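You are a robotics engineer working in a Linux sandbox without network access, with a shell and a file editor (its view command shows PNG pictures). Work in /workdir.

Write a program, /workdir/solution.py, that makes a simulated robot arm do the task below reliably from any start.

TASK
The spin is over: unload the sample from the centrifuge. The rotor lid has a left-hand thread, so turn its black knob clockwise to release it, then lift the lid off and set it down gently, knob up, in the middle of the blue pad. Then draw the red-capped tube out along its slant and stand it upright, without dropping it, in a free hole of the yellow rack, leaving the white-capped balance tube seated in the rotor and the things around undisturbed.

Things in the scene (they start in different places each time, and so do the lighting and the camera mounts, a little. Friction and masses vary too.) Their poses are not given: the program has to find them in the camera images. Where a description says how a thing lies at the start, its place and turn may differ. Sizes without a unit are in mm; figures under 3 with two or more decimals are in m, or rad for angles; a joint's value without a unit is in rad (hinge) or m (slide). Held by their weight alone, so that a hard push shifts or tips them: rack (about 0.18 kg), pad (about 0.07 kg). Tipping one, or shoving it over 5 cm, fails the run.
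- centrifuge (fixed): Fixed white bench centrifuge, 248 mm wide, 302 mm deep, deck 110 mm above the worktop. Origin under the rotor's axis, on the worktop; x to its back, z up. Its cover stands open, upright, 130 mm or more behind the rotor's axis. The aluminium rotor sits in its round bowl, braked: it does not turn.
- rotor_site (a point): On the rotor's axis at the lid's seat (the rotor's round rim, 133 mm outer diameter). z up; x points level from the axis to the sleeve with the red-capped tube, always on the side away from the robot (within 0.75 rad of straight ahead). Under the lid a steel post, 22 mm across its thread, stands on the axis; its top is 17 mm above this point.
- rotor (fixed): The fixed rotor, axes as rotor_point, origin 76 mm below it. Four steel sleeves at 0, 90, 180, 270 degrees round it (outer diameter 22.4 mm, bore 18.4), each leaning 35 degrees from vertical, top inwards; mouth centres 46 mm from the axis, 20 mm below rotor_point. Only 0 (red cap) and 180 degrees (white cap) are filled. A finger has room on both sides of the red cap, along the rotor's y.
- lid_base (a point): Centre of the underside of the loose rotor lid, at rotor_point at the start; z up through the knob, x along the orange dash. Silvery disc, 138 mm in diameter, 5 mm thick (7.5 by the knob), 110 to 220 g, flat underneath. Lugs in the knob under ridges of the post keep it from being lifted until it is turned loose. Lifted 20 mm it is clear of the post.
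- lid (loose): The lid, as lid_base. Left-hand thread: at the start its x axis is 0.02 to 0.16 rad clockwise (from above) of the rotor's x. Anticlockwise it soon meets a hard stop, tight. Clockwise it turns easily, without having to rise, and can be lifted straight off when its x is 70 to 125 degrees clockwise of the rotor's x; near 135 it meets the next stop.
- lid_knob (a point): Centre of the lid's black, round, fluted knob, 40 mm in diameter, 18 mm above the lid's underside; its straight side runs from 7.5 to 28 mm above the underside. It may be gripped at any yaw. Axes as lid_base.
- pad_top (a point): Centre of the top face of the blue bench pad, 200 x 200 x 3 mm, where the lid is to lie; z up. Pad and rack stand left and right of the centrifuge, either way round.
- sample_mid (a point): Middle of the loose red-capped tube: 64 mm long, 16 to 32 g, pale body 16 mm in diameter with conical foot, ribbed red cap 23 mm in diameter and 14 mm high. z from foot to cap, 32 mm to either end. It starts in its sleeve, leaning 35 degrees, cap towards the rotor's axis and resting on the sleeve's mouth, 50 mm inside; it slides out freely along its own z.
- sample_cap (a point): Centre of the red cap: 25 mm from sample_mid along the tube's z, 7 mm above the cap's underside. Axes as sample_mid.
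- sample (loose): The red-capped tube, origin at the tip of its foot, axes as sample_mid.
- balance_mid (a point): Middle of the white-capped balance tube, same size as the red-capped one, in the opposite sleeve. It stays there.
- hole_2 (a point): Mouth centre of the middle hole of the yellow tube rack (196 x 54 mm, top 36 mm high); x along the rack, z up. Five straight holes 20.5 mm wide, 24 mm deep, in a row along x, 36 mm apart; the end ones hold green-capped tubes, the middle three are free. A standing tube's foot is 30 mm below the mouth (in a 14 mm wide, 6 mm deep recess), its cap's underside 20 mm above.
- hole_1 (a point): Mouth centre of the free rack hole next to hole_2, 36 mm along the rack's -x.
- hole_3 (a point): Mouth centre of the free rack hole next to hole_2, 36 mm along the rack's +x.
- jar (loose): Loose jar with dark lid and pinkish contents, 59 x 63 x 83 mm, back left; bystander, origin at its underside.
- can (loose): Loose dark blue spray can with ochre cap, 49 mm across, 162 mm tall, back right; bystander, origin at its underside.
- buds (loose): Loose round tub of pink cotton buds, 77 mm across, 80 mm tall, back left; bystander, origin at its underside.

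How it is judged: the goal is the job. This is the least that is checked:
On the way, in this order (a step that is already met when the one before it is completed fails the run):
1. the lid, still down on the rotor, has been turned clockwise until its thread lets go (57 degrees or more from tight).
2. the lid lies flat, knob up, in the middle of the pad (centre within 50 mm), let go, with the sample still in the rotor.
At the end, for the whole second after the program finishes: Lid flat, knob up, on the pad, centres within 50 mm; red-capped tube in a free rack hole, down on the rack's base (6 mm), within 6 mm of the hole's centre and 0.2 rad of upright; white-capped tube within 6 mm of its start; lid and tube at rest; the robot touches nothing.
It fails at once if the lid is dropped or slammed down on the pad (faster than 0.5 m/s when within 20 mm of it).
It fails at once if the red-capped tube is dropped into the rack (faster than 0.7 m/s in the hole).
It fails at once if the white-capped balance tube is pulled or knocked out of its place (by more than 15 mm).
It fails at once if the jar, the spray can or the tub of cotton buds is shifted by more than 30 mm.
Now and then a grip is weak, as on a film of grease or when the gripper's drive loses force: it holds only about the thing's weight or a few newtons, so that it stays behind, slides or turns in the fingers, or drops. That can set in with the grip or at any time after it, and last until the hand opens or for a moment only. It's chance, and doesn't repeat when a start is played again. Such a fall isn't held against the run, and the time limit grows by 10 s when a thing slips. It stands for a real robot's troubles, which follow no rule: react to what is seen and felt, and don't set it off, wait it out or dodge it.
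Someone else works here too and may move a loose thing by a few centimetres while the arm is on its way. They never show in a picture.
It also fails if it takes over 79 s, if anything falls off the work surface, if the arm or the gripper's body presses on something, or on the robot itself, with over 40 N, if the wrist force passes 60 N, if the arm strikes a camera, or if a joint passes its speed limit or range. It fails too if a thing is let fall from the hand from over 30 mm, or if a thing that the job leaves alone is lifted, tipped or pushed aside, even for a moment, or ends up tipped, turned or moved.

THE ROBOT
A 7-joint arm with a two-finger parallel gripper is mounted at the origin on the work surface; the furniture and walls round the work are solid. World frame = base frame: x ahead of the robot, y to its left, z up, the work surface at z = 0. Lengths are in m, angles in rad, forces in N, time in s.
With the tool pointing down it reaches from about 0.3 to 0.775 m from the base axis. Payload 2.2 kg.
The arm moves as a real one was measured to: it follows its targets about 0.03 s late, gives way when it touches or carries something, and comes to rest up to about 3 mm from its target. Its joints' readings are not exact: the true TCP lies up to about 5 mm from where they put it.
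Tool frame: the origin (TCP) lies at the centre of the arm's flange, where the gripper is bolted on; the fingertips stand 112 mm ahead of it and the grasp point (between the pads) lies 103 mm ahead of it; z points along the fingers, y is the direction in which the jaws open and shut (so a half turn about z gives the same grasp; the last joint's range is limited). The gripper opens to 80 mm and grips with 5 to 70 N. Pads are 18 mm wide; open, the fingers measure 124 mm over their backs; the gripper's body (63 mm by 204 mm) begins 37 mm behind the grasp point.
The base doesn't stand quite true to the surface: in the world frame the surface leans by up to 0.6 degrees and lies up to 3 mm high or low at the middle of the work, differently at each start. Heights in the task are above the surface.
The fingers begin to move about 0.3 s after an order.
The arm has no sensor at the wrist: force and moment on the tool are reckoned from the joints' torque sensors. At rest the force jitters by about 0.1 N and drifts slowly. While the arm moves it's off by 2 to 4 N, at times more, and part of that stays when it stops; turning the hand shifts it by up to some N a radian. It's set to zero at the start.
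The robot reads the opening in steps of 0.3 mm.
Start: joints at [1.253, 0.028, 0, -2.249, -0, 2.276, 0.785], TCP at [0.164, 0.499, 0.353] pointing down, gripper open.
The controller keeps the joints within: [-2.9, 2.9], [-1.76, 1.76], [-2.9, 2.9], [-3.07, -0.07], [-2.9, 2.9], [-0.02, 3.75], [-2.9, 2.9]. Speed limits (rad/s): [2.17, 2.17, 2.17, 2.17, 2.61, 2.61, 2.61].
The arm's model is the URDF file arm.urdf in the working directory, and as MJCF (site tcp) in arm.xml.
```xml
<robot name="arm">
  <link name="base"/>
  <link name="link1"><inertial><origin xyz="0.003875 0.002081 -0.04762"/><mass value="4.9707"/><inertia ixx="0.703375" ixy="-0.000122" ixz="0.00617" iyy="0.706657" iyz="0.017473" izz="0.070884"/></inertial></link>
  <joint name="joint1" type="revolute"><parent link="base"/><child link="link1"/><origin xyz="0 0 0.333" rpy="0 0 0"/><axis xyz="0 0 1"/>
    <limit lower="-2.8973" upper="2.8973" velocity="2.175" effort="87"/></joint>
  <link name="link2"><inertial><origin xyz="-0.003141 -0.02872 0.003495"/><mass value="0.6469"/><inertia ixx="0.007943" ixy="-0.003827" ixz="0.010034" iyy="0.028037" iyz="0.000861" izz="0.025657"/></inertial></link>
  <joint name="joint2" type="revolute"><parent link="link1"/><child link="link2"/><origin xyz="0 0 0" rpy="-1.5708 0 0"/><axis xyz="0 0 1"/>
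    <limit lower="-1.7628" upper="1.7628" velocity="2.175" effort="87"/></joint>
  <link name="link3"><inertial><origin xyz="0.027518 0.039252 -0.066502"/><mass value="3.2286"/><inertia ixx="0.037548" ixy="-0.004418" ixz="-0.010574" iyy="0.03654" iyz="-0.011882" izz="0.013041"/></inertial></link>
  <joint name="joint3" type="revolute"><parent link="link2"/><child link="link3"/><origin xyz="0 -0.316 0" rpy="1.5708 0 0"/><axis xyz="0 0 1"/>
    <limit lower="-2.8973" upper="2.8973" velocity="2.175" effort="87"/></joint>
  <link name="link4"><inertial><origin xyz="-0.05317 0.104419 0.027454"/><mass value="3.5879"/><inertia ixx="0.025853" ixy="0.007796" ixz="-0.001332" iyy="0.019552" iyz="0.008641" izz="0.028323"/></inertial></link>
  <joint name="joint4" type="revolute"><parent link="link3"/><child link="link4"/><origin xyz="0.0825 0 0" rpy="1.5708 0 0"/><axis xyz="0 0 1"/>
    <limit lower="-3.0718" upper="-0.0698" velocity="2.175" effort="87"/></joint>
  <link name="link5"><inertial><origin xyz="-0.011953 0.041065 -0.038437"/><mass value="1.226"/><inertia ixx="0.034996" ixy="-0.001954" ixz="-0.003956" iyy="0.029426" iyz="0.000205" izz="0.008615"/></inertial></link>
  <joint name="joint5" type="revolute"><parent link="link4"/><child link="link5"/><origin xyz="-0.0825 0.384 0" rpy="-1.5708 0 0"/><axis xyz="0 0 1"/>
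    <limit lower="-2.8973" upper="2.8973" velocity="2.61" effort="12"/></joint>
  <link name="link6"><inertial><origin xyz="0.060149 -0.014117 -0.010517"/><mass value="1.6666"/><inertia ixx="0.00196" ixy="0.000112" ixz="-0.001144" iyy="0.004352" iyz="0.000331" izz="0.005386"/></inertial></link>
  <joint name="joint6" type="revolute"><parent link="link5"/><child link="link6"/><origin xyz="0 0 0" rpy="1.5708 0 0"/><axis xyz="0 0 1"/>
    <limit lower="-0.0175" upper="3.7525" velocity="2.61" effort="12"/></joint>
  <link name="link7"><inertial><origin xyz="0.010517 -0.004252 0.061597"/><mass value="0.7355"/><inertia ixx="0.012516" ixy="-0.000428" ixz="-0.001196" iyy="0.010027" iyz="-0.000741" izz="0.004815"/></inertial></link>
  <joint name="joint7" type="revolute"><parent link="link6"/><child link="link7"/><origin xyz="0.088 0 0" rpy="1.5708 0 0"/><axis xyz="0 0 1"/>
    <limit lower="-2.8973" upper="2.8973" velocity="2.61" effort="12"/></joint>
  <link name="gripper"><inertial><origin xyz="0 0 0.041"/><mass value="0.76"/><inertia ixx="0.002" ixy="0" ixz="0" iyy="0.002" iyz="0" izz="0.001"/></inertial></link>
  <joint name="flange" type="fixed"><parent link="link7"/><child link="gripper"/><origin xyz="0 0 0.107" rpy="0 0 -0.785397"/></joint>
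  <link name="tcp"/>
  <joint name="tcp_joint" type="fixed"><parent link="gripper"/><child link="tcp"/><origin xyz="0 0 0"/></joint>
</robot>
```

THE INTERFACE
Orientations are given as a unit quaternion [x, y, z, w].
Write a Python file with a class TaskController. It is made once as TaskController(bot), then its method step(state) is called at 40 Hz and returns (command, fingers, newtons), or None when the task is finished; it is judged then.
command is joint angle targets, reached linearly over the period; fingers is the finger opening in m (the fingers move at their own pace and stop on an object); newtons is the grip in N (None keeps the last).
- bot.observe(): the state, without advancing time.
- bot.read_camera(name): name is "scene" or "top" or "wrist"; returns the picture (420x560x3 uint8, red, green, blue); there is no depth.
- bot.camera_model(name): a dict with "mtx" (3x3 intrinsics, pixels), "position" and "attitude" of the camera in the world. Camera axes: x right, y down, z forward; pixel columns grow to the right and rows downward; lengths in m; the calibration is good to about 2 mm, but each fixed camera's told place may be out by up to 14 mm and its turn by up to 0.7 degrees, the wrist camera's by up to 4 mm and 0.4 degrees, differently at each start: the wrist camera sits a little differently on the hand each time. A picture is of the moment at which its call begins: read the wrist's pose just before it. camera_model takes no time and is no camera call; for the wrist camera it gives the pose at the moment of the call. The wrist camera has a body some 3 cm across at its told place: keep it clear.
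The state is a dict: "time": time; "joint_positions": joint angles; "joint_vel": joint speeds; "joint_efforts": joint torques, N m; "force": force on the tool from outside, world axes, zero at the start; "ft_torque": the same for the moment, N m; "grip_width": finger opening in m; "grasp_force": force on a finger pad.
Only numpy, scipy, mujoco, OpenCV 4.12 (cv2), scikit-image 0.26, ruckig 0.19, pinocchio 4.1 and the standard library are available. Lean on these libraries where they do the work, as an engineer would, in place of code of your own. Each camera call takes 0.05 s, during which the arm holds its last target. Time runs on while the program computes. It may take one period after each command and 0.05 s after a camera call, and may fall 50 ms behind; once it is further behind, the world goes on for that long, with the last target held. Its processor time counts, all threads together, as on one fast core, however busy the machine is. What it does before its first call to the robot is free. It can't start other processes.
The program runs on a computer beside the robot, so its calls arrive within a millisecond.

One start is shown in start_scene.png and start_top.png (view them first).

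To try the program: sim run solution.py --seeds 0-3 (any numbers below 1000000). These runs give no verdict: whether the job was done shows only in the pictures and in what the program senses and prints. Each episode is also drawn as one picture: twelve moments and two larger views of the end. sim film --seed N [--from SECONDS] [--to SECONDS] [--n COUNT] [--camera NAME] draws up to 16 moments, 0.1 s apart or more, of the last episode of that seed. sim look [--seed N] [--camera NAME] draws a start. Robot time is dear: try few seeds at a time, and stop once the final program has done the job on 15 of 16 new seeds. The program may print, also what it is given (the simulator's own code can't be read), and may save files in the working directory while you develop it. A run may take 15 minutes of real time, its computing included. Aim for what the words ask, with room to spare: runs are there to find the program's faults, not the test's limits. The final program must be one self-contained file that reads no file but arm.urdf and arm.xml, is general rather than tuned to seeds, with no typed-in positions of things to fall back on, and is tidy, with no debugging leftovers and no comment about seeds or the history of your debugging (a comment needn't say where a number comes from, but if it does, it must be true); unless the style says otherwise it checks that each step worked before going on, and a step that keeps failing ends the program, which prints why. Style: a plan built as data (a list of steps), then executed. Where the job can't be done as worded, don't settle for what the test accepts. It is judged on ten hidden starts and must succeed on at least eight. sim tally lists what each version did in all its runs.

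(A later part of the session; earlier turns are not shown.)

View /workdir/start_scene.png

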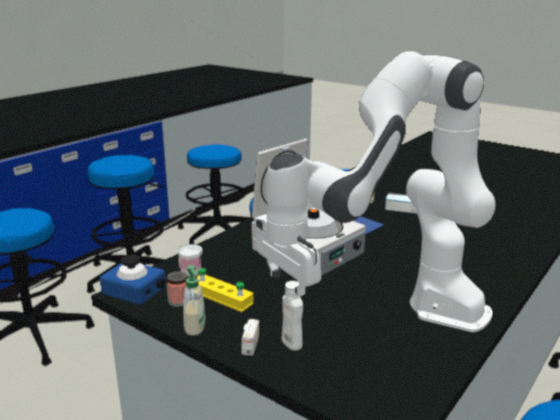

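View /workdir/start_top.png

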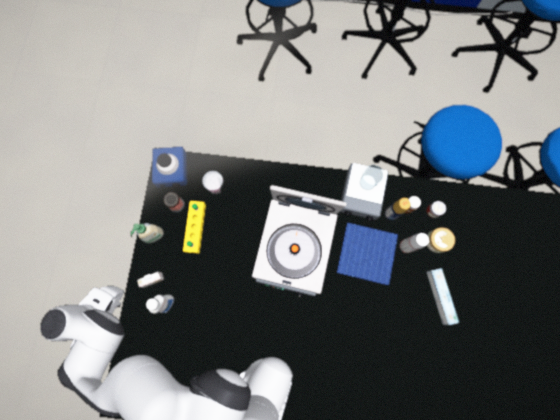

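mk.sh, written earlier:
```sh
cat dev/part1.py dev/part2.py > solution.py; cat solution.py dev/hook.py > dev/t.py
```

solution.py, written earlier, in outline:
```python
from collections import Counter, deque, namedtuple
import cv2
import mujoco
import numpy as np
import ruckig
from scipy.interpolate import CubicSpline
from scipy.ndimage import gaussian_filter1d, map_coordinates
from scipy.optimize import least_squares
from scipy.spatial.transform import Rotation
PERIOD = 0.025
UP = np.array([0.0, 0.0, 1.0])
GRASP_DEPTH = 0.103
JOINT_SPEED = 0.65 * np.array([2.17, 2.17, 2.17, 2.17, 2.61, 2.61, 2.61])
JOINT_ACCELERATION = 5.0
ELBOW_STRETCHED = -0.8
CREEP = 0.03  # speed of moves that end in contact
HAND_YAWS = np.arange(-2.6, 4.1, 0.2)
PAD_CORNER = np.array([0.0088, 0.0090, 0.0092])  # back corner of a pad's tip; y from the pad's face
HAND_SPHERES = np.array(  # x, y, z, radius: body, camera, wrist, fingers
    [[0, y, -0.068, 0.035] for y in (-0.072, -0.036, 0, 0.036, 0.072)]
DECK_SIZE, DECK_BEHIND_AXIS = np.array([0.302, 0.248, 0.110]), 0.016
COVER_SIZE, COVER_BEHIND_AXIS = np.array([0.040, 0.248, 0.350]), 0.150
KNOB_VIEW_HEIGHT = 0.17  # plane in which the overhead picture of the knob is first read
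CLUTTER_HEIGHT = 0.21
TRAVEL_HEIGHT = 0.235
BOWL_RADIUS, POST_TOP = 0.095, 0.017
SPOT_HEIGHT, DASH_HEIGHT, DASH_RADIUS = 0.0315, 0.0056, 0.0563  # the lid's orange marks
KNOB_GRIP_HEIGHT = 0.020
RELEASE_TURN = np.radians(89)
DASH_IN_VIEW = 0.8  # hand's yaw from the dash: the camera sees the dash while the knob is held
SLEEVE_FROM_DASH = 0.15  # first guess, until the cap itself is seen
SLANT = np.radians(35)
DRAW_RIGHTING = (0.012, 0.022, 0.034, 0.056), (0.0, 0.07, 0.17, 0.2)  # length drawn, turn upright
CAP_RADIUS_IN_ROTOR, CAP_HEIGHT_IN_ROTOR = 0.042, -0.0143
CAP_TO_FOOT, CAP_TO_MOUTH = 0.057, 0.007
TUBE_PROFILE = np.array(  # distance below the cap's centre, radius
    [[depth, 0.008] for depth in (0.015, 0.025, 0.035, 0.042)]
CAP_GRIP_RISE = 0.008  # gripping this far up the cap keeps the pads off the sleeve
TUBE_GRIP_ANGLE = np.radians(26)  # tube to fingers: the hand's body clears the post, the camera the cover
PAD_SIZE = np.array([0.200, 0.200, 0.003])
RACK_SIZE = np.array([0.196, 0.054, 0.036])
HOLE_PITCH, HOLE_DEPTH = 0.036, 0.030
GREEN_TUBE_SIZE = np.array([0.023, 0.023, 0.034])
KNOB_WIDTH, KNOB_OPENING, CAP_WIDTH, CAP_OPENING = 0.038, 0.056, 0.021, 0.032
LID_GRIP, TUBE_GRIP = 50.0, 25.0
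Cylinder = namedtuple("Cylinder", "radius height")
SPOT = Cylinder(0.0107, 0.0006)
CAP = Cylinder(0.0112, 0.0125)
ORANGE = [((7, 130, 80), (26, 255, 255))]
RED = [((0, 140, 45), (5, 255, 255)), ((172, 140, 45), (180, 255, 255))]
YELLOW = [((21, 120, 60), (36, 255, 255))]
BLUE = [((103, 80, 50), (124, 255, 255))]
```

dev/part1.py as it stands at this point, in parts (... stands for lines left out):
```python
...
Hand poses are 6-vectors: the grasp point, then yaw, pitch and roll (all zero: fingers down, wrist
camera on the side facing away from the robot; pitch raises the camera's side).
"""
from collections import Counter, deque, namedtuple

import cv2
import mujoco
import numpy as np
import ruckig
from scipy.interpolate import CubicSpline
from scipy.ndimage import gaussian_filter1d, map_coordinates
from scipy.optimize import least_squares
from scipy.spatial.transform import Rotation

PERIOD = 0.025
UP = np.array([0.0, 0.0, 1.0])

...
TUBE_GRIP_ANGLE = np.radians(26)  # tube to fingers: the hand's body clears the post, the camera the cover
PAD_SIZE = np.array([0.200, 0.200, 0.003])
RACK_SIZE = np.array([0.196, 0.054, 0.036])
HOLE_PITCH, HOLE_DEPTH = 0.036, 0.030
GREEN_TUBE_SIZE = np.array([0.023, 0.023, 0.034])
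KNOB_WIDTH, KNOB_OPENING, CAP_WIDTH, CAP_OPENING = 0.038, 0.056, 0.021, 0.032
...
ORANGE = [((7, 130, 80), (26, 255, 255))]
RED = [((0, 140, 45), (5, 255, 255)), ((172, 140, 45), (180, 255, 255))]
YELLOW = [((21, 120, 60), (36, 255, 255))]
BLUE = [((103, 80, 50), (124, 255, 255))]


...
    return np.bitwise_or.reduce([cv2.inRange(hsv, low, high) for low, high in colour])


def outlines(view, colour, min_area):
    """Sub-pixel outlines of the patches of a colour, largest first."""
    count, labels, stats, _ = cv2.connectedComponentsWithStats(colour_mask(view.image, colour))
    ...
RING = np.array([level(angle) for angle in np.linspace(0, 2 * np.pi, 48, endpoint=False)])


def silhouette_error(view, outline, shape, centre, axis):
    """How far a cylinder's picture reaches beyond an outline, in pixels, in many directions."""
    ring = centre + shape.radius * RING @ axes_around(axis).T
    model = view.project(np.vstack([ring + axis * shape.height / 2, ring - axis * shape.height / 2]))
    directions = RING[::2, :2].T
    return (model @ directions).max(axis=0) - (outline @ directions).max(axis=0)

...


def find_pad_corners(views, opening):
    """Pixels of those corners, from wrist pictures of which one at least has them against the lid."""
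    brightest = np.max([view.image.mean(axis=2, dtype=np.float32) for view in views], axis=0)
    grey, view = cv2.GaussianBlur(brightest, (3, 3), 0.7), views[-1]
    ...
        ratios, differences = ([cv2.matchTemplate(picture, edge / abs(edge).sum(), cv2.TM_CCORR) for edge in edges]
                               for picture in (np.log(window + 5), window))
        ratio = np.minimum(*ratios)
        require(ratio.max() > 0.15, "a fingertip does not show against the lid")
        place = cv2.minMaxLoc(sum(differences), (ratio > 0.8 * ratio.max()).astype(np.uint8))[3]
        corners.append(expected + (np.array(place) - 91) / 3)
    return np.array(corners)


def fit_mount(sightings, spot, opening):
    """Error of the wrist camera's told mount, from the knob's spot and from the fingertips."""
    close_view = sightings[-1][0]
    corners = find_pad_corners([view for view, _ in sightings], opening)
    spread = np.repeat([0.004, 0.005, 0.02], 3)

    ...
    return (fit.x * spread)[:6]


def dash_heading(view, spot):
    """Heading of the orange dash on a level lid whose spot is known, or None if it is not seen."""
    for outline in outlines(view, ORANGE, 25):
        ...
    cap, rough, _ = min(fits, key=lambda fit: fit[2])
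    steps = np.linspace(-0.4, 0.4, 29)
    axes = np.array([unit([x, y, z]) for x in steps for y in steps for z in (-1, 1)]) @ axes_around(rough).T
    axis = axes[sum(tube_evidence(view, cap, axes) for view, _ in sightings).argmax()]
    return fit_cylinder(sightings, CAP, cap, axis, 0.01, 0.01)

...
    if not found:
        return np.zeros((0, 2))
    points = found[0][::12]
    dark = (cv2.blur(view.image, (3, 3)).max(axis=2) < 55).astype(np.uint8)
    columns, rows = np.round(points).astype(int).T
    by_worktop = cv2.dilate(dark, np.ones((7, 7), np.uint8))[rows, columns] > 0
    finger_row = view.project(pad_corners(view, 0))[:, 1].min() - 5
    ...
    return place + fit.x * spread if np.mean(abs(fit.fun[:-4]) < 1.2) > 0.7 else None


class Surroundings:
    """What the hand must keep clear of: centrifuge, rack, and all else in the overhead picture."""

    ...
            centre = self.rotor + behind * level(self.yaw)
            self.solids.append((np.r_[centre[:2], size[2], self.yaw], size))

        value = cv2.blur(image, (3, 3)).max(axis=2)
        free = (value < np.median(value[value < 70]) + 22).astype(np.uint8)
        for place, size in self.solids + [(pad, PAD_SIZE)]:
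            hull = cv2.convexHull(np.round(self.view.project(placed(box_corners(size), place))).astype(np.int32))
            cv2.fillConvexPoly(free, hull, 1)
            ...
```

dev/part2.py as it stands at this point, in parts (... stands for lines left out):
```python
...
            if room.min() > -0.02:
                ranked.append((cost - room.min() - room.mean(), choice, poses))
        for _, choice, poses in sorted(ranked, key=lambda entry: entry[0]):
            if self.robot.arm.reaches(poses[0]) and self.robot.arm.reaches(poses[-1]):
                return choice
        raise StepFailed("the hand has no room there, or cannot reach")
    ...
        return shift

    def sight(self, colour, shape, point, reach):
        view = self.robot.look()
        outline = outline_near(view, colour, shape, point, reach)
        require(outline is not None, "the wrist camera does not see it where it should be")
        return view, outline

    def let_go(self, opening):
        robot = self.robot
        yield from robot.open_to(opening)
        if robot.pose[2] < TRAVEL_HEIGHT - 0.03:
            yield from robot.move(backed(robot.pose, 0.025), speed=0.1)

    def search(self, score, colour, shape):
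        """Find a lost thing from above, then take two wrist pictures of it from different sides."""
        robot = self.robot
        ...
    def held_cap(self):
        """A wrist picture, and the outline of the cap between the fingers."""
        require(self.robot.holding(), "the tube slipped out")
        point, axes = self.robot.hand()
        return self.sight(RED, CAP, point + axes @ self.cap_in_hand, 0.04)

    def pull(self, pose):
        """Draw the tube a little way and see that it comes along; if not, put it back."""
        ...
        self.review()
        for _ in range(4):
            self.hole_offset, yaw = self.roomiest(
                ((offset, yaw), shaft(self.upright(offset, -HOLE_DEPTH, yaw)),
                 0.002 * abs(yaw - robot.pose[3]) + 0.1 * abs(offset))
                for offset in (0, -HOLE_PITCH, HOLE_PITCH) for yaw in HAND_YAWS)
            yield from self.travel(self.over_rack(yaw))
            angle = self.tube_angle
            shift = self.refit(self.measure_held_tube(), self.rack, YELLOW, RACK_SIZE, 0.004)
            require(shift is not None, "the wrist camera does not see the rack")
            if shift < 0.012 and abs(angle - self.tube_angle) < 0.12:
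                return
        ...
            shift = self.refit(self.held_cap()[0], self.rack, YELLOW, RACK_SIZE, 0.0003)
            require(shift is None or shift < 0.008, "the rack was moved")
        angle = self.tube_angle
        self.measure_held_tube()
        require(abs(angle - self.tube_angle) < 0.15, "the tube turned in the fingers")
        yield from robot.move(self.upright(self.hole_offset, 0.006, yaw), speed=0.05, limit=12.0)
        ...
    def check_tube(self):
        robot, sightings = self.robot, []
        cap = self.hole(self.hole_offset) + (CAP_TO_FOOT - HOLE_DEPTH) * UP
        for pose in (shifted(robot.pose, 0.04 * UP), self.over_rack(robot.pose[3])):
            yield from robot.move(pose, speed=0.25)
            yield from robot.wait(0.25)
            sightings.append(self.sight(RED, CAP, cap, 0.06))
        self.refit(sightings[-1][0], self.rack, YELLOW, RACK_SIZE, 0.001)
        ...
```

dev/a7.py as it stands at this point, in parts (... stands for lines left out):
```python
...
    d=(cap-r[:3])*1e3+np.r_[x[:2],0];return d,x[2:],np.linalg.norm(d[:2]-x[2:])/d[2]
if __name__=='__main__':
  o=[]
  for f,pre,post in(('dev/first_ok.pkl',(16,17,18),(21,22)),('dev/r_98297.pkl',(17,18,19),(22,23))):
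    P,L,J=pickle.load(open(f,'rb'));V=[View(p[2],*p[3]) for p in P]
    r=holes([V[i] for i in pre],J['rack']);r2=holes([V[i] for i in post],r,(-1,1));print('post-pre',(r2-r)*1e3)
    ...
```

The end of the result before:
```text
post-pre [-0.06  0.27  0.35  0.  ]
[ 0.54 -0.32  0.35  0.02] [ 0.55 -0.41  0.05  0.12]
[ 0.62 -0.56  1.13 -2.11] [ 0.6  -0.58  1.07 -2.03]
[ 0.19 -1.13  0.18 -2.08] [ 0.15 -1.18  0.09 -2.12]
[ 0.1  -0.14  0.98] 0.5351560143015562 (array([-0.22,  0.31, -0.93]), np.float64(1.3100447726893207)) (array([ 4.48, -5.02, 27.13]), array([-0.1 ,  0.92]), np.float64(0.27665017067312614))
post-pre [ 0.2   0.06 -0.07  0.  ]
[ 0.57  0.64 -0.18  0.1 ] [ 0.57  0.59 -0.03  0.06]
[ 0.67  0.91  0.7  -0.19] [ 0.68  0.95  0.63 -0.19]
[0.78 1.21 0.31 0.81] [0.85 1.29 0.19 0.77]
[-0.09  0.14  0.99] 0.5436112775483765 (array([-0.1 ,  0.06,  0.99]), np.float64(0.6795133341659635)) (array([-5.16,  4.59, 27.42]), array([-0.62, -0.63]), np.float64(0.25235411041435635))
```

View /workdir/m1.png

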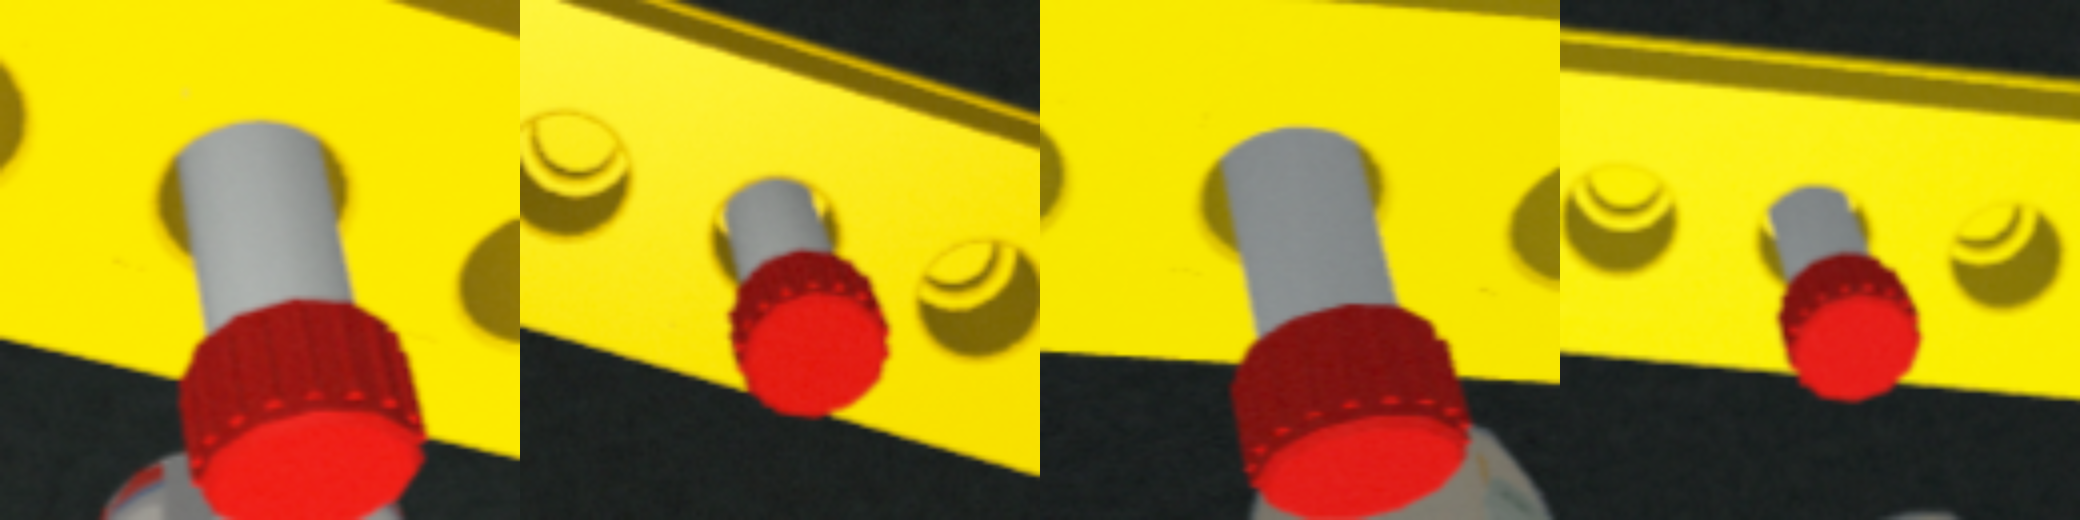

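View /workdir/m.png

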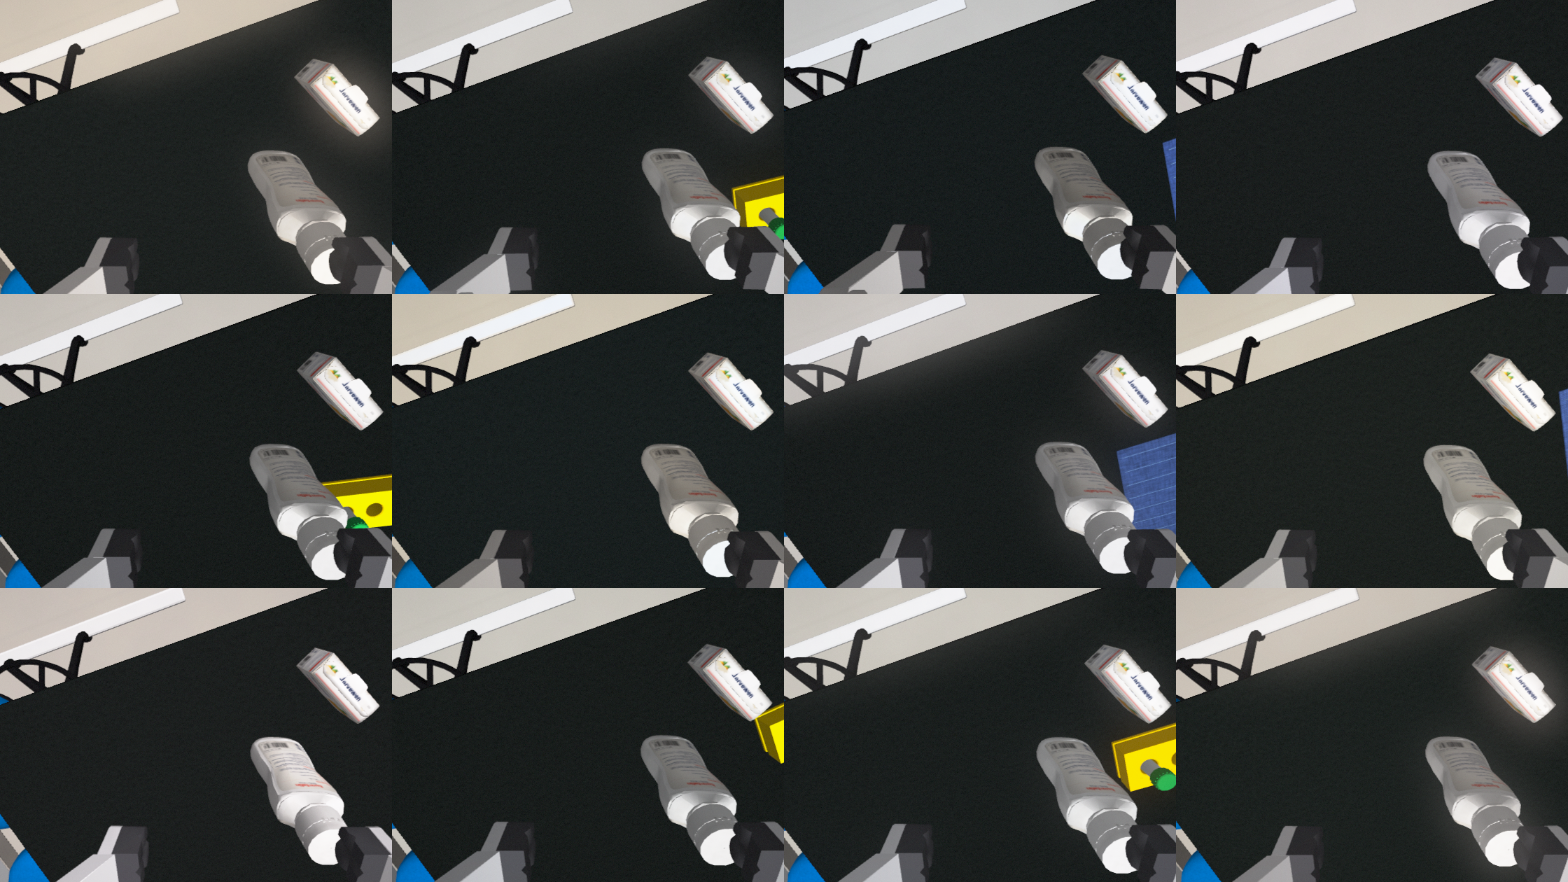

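```bash
cd /workdir; python3 - <<'E'
def rep(a,b):
    global s
    assert a in s,a
    s=s.replace(a,b)
s=open('dev/part1.py').read()
rep('''        require(ratio.max() > 0.15, "a fingertip does not show against the lid")
        place = cv2.minMaxLoc(sum(differences), (ratio > 0.8 * ratio.max()).astype(np.uint8))[3]
        corners.append(expected + (np.array(place) - 91) / 3)
    return np.array(corners)
''','''        peaks = peak_local_max(ratio, min_distance=15, threshold_abs=0.06, num_peaks=3, exclude_border=3)
        require(len(peaks), "a fingertip does not show against the lid")
        places = [np.add(cv2.minMaxLoc(sum(differences)[y - 3:y + 4, x - 3:x + 4])[3], (x - 3, y - 3))
                  for y, x in peaks]
        corners.append(expected + (np.array(places) - 91) / 3)
    return corners
''')
rep('"""Pixels of those corners, from wrist pictures of which one at least has them against the lid."""','"""Candidate pixels for each of those corners; one picture must have them against the lid."""')
a=s.index('    corners = find_pad_corners([');b=s.index('def dash_heading')
s=s[:a]+'''    candidates = product(*find_pad_corners([view for view, _ in sightings], opening))
    spread = np.repeat([0.004, 0.005, 0.02], 3)

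    def residuals(x, *corners):
        mount, shift = np.split(x * spread, [6])
        fingers = close_view.remounted(mount).project(pad_corners(close_view, opening)) - corners
        knob = [0.5 * silhouette_error(view.remounted(mount), outline, SPOT, spot + shift, UP)
                for view, outline in sightings]
        return np.concatenate(knob + [2 * fingers.ravel(), x])

    fits = [least_squares(residuals, np.zeros(9), max_nfev=20, ftol=1e-3, args=pair) for pair in candidates]
    best = min(fits, key=lambda fit: fit.cost)
    require(abs(best.fun).max() < 3, "the wrist pictures do not agree with each other")
    return (best.x * spread)[:6]


'''+s[b:]
rep("import Counter, deque, namedtuple\n","import Counter, deque, namedtuple\nfrom itertools import product\n")
rep("import least_squares\n","import least_squares, minimize\n")
rep("import Rotation\n","import Rotation\nfrom skimage.feature import peak_local_max\n")
rep('''    dark = (cv2.blur(view.image, (3, 3)).max(axis=2) < 55).astype(np.uint8)
''','''    dark = worktop(view.image, 30)
''')
rep('''        value = cv2.blur(image, (3, 3)).max(axis=2)
        free = (value < np.median(value[value < 70]) + 22).astype(np.uint8)
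''','''        free = worktop(image, 22)
''')
rep("def outlines(",'''def worktop(image, margin):
    """Mask of the black worktop, allowing for the glow that bright things cast over it."""
    value = cv2.blur(image, (3, 3)).max(axis=2)
    black = np.minimum(cv2.erode(value, np.ones((21, 21), np.uint8)), 70)
    return (value < black + margin).astype(np.uint8)


def outlines(''')
rep("    axis = axes[sum(tube","    axes = axes[axes[:, 2] > -0.35]\n    axis = axes[sum(tube")
rep("class Surroundings",'''def fit_holes(view, rack):
    """The rack's place, shifted so that its free holes best cover the dark holes in the picture."""
    picture = cv2.GaussianBlur(view.image[..., 0].astype(np.float32), (0, 0), 1.2)
    centres = HOLE_PITCH * np.array([[-1, 0, 0], [0, 0, 0], [1, 0, 0]])

    def rim(radius, shift):
        points = placed((centres[:, None] + radius * RING).reshape(-1, 3), rack + np.r_[shift, 0, 0])
        return map_coordinates(picture, view.project(points).T[::-1], order=1, mode="nearest").mean()

    fit = minimize(lambda shift: rim(0.95 * HOLE_RADIUS, shift) - rim(1.05 * HOLE_RADIUS, shift),
                   np.zeros(2), method="Nelder-Mead", options={"xatol": 5e-5, "fatol": 0.1})
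    return rack + np.r_[fit.x, 0, 0] if fit.fun < -10 and np.linalg.norm(fit.x) < 0.004 else rack


class Surroundings''')
rep("HOLE_PITCH, HOLE_DEPTH = 0.036, 0.030","HOLE_PITCH, HOLE_RADIUS, HOLE_DEPTH = 0.036, 0.01025, 0.030")
rep("BLUE = [((103, 80, 50)","BLUE = [((103, 65, 50)")
open('dev/part1.py','w').write(s)
s=open('dev/part2.py').read()
rep("shaft(self.upright(offset, -HOLE_DEPTH, yaw)),","[*shaft(self.upright(offset, -HOLE_DEPTH, yaw)), self.over_rack(yaw)],")
rep("self.robot.arm.reaches(poses[0]) and self.robot.arm.reaches(poses[-1])","all(self.robot.arm.reaches(pose) for pose in poses)")
rep("        self.measure_held_tube()\n","        self.rack = fit_holes(self.measure_held_tube(), self.rack)\n")
rep('''        for pose in (shifted(robot.pose, 0.04 * UP), self.over_rack(robot.pose[3])):
            yield from robot.move(pose, speed=0.25)
''','''        yaw = robot.pose[3]
        aside = self.way_down([self.over_rack(other) for other in HAND_YAWS if abs(other - yaw) > 1.1])
        for route in ([shifted(robot.pose, 0.04 * UP)], [self.over_rack(yaw), aside]):
            for pose in route:
                yield from robot.move(pose, speed=0.25)
''')
rep('''        point, axes = self.robot.hand()
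        return self.sight(RED, CAP, point + axes @ self.cap_in_hand, 0.04)
''','''        view = self.robot.look()
        cap = view.hand_point + view.hand_axes @ self.cap_in_hand
        outline = outline_near(view, RED, CAP, cap, 0.015)
        if outline is None:  # a red thing in the background may have merged with the cap
            axis = view.hand_axes @ [np.sin(self.tube_angle), 0, np.cos(self.tube_angle)]
            window = np.zeros_like(view.image)
            hull = cv2.convexHull(np.round(view.project(cylinder_rims(CAP, cap, axis))).astype(np.int32))
            cv2.fillConvexPoly(window, hull, (1, 1, 1))
            outline = outline_near(view._replace(image=view.image * window), RED, CAP, cap, 0.04)
        require(outline is not None, "the cap is not seen between the fingers")
        return view, outline
''')
open('dev/part2.py','w').write(s)
s=open('dev/part1.py').read()
rep('''    ring = centre + shape.radius * RING @ axes_around(axis).T
    model = view.project(np.vstack([ring + axis * shape.height / 2, ring - axis * shape.height / 2]))
''','''    model = view.project(cylinder_rims(shape, centre, axis))
''')
rep("def silhouette_error",'''def cylinder_rims(shape, centre, axis):
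    ring = centre + shape.radius * RING @ axes_around(axis).T
    return np.vstack([ring + axis * shape.height / 2, ring - axis * shape.height / 2])


def silhouette_error''')
open('dev/part1.py','w').write(s)
E
sh dev/mk.sh; mkdir -p dev/tops; rm pics/look_*; for s in $(seq 0 35); do f=$(sim look --seed $s --camera top | cut -d' ' -f2); mv $f dev/tops/$s.png; done
cat > dev/a8.py <<'E'
import sys,pickle,time;sys.path.insert(0,'.')
from solution import *
np.set_printoptions(precision=2,suppress=True,linewidth=170)
P,L,J=pickle.load(open('dev/r_98297.pkl','rb'));v0=View(P[0][2],*P[0][3]);o=[]
class R: arm=Arm();pose=np.zeros(6)
for s in range(36):
    v=v0._replace(image=cv2.imread(f'dev/tops/{s}.png')[...,::-1].copy());j=Job(R)
    j.pad,j.rack=find_box(v,BLUE,PAD_SIZE),find_box(v,YELLOW,RACK_SIZE);O=orangeness(v.image);k=strongest_point(v,O,.17)
    if j.pad is None or j.rack is None or k is None:print(s,'MISS',j.pad,j.rack,k);continue
    m1=O.max();cv2.circle(O,v.project(k).astype(int).tolist(),10,0,-1)
    S=j.surroundings=Surroundings(v,k);S.update(v.image,np.zeros((0,3)),j.pad,j.rack);j.cap_in_hand=np.array([.003,0,.008]);j.tube_angle=.45
    R.pose[3]=-.9;d=j.way_down([hand_pose(j.pad[:3]+.02*UP,y) for y in HAND_YAWS]);c=S.clearances(shaft(d));t=time.time()
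    off,y=j.roomiest(((f,y),[*shaft(j.upright(f,-.03,y)),j.over_rack(y)],.002*abs(y)+.1*abs(f)) for f in(0,-.036,.036) for y in HAND_YAWS);t=time.time()-t;u=j.upright(off,-.03,y);c2=S.clearances([*shaft(u),j.over_rack(y)])
    print(s,m1,O.max(),k[:2],'%.2f'%S.yaw,j.pad[:2],j.rack[:2],'lid %.1f %.0f #%d  tube %.1f %.3f %.0f #%d t%.2f'%(d[3],c.min()*1e3,c.argmin(),y,off,c2.min()*1e3,c2.argmin(),t),'shaft %.0f'%(1e3*S.clearances(shaft(u)).min()))
    im=v.image[...,::-1].copy();im[S.free==0,2]=200
    for p in(d,u):
        for h in HAND_SPHERES[:6]:q=p[:3]+hand_axes(p)@h[:3];cv2.circle(im,v.project(q).astype(int).tolist(),int(h[3]/S.pixel_size(q)),(0,255,0),1)
    cv2.polylines(im,[v.project(placed(box_corners(DECK_SIZE)[[0,1,3,2]],S.solids[3][0])).round().astype('i4')],True,(255,0,255))
    o.append(im[130:340,120:470])
while len(o)%6:o.append(o[0]*0)
cv2.imwrite('m.png',np.vstack([np.hstack(o[i:i+6]) for i in range(0,len(o),6)]))
E
python3 dev/a8.py
```

View /workdir/m.png

```text
0 92.0 55.0 [0.52 0.01] -0.13 [ 0.42 -0.33] [0.53 0.39] lid 0.0 19 #8  tube -1.2 0.000 -7 #0 t0.03 shaft -7
1 96.0 44.0 [0.66 0.  ] 0.12 [ 0.56 -0.33] [0.57 0.41] lid 0.8 -12 #6  tube -1.2 -0.036 -3 #0 t0.03 shaft -3
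2 96.0 55.0 [0.47 0.04] -0.08 [ 0.42 -0.25] [0.48 0.34] lid -1.0 28 #11  tube -1.4 0.000 17 #11 t0.03 shaft 17
3 80.0 53.0 [0.46 0.07] 0.03 [0.46 0.36] [ 0.54 -0.38] lid -1.0 -8 #7  tube 2.2 -0.036 -3 #2 t0.03 shaft -3
4 65.0 52.0 [ 0.45 -0.04] 0.17 [ 0.53 -0.3 ] [0.37 0.31] lid 1.0 -1 #6  tube -0.8 0.000 20 #11 t0.03 shaft 20
5 64.0 59.0 [0.52 0.  ] -0.04 [0.46 0.3 ] [ 0.48 -0.32] lid -1.4 28 #11  tube 2.4 0.000 22 #11 t0.03 shaft 22
6 57.0 57.0 [ 0.66 -0.4 ] -0.60 [ 0.4  -0.23] [0.65 0.25] lid -1.0 28 #11  tube 2.2 -0.036 -3 #4 t0.03 shaft -3
7 MISS [ 0.56 -0.31  0.    0.1 ] [ 0.38  0.34  0.04 -0.17] None
8 74.0 52.0 [0.55 0.03] 0.15 [ 0.42 -0.29] [0.51 0.35] lid -1.2 28 #11  tube -1.4 0.000 0 #0 t0.03 shaft 0
9 60.0 43.0 [ 0.62 -0.42] -0.57 [0.44 0.29] [ 0.49 -0.28] lid 3.2 19 #8  tube 2.6 0.000 24 #11 t0.03 shaft 24
10 79.0 53.0 [0.64 0.  ] 0.02 [0.45 0.36] [ 0.5  -0.28] lid -0.8 -7 #7  tube 2.6 0.000 20 #11 t0.03 shaft 20
11 92.0 58.0 [0.54 0.12] -0.14 [ 0.39 -0.36] [0.52 0.38] lid 2.2 16 #9  tube -1.2 0.000 -3 #0 t0.03 shaft -3
12 72.0 61.0 [0.55 0.16] 0.02 [ 0.52 -0.3 ] [0.46 0.41] lid 0.6 -10 #6  tube 3.8 0.000 -6 #7 t0.03 shaft -6
13 77.0 56.0 [0.69 0.07] -0.05 [ 0.49 -0.28] [0.41 0.37] lid 2.0 28 #11  tube -1.2 0.000 -3 #0 t0.03 shaft -3
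14 97.0 50.0 [0.64 0.05] 0.08 [ 0.45 -0.33] [0.58 0.3 ] lid 2.0 -3 #7  tube 3.6 -0.036 6 #4 t0.03 shaft 6
15 60.0 59.0 [ 0.64 -0.42] -0.58 [ 0.4  -0.29] [0.46 0.36] lid -1.0 28 #11  tube -0.6 0.000 -18 #4 t0.03 shaft -18
16 88.0 61.0 [0.65 0.01] -0.07 [ 0.54 -0.26] [0.52 0.37] lid 3.0 -2 #9  tube -1.2 0.000 -3 #0 t0.03 shaft -3
17 77.0 55.0 [0.64 0.03] -0.03 [0.57 0.33] [ 0.45 -0.35] lid 2.6 3 #4  tube 2.4 0.000 22 #11 t0.03 shaft 22
18 93.0 58.0 [ 0.47 -0.07] -0.16 [0.55 0.31] [ 0.52 -0.31] lid -1.2 4 #0  tube 2.2 -0.036 7 #11 t0.03 shaft 7
19 83.0 52.0 [ 0.48 -0.03] -0.11 [ 0.52 -0.28] [0.56 0.34] lid 0.6 -7 #6  tube -1.4 -0.036 4 #0 t0.03 shaft 4
20 94.0 53.0 [0.53 0.05] 0.01 [ 0.49 -0.31] [0.42 0.36] lid 2.0 -6 #7  tube -1.2 -0.036 9 #12 t0.03 shaft 9
21 63.0 59.0 [0.48 0.08] -0.12 [ 0.42 -0.18] [0.58 0.38] lid -1.0 28 #11  tube -1.4 -0.036 -8 #0 t0.03 shaft -8
22 MISS [ 0.42  0.26  0.   -0.03] [ 0.44 -0.29  0.04 -0.03] None
23 91.0 55.0 [0.6  0.02] -0.03 [ 0.49 -0.28] [0.39 0.34] lid -0.2 11 #9  tube -1.0 0.000 16 #11 t0.03 shaft 16
24 MISS [ 0.54 -0.3   0.   -0.1 ] [0.58 0.32 0.04 0.04] None
25 85.0 55.0 [0.65 0.03] 0.00 [ 0.48 -0.26] [0.49 0.27] lid -0.2 28 #11  tube -0.6 0.000 20 #11 t0.03 shaft 20
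26 65.0 60.0 [0.65 0.04] 0.00 [ 0.58 -0.26] [0.44 0.38] lid 2.4 -13 #4  tube -1.2 0.000 0 #0 t0.03 shaft 0
27 95.0 54.0 [0.66 0.14] 0.13 [ 0.4  -0.37] [0.5  0.41] lid 2.0 9 #9  tube 3.8 -0.036 -8 #7 t0.03 shaft -8
28 84.0 57.0 [0.6  0.09] -0.04 [0.47 0.35] [ 0.44 -0.17] lid -1.2 7 #9  tube 0.4 0.000 23 #9 t0.03 shaft 23
29 98.0 50.0 [0.6  0.02] 0.05 [ 0.38 -0.36] [0.52 0.33] lid 2.2 19 #8  tube 3.6 -0.036 -3 #4 t0.03 shaft -3
30 90.0 58.0 [ 0.62 -0.04] 0.00 [0.58 0.26] [ 0.45 -0.33] lid -0.6 -2 #0  tube 2.4 0.000 19 #11 t0.03 shaft 19
31 MISS [ 0.43 -0.39  0.   -1.57] [ 0.38  0.36  0.04 -0.01] None
32 62.0 53.0 [ 0.66 -0.4 ] -0.30 [ 0.43 -0.37] [0.4  0.28] lid 2.4 13 #9  tube -0.4 -0.036 20 #5 t0.03 shaft 20
33 94.0 54.0 [0.49 0.09] -0.17 [ 0.46 -0.33] [0.54 0.37] lid 1.0 -13 #4  tube -1.4 0.000 -9 #11 t0.04 shaft -9
34 66.0 56.0 [ 0.48 -0.04] 0.05 [0.49 0.29] [ 0.43 -0.33] lid -1.4 19 #8  tube 0.4 -0.036 23 #9 t0.03 shaft 23
35 71.0 54.0 [0.49 0.03] 0.13 [ 0.52 -0.29] [0.58 0.32] lid 0.6 -5 #4  tube 3.6 -0.036 -3 #3 t0.04 shaft -3
```

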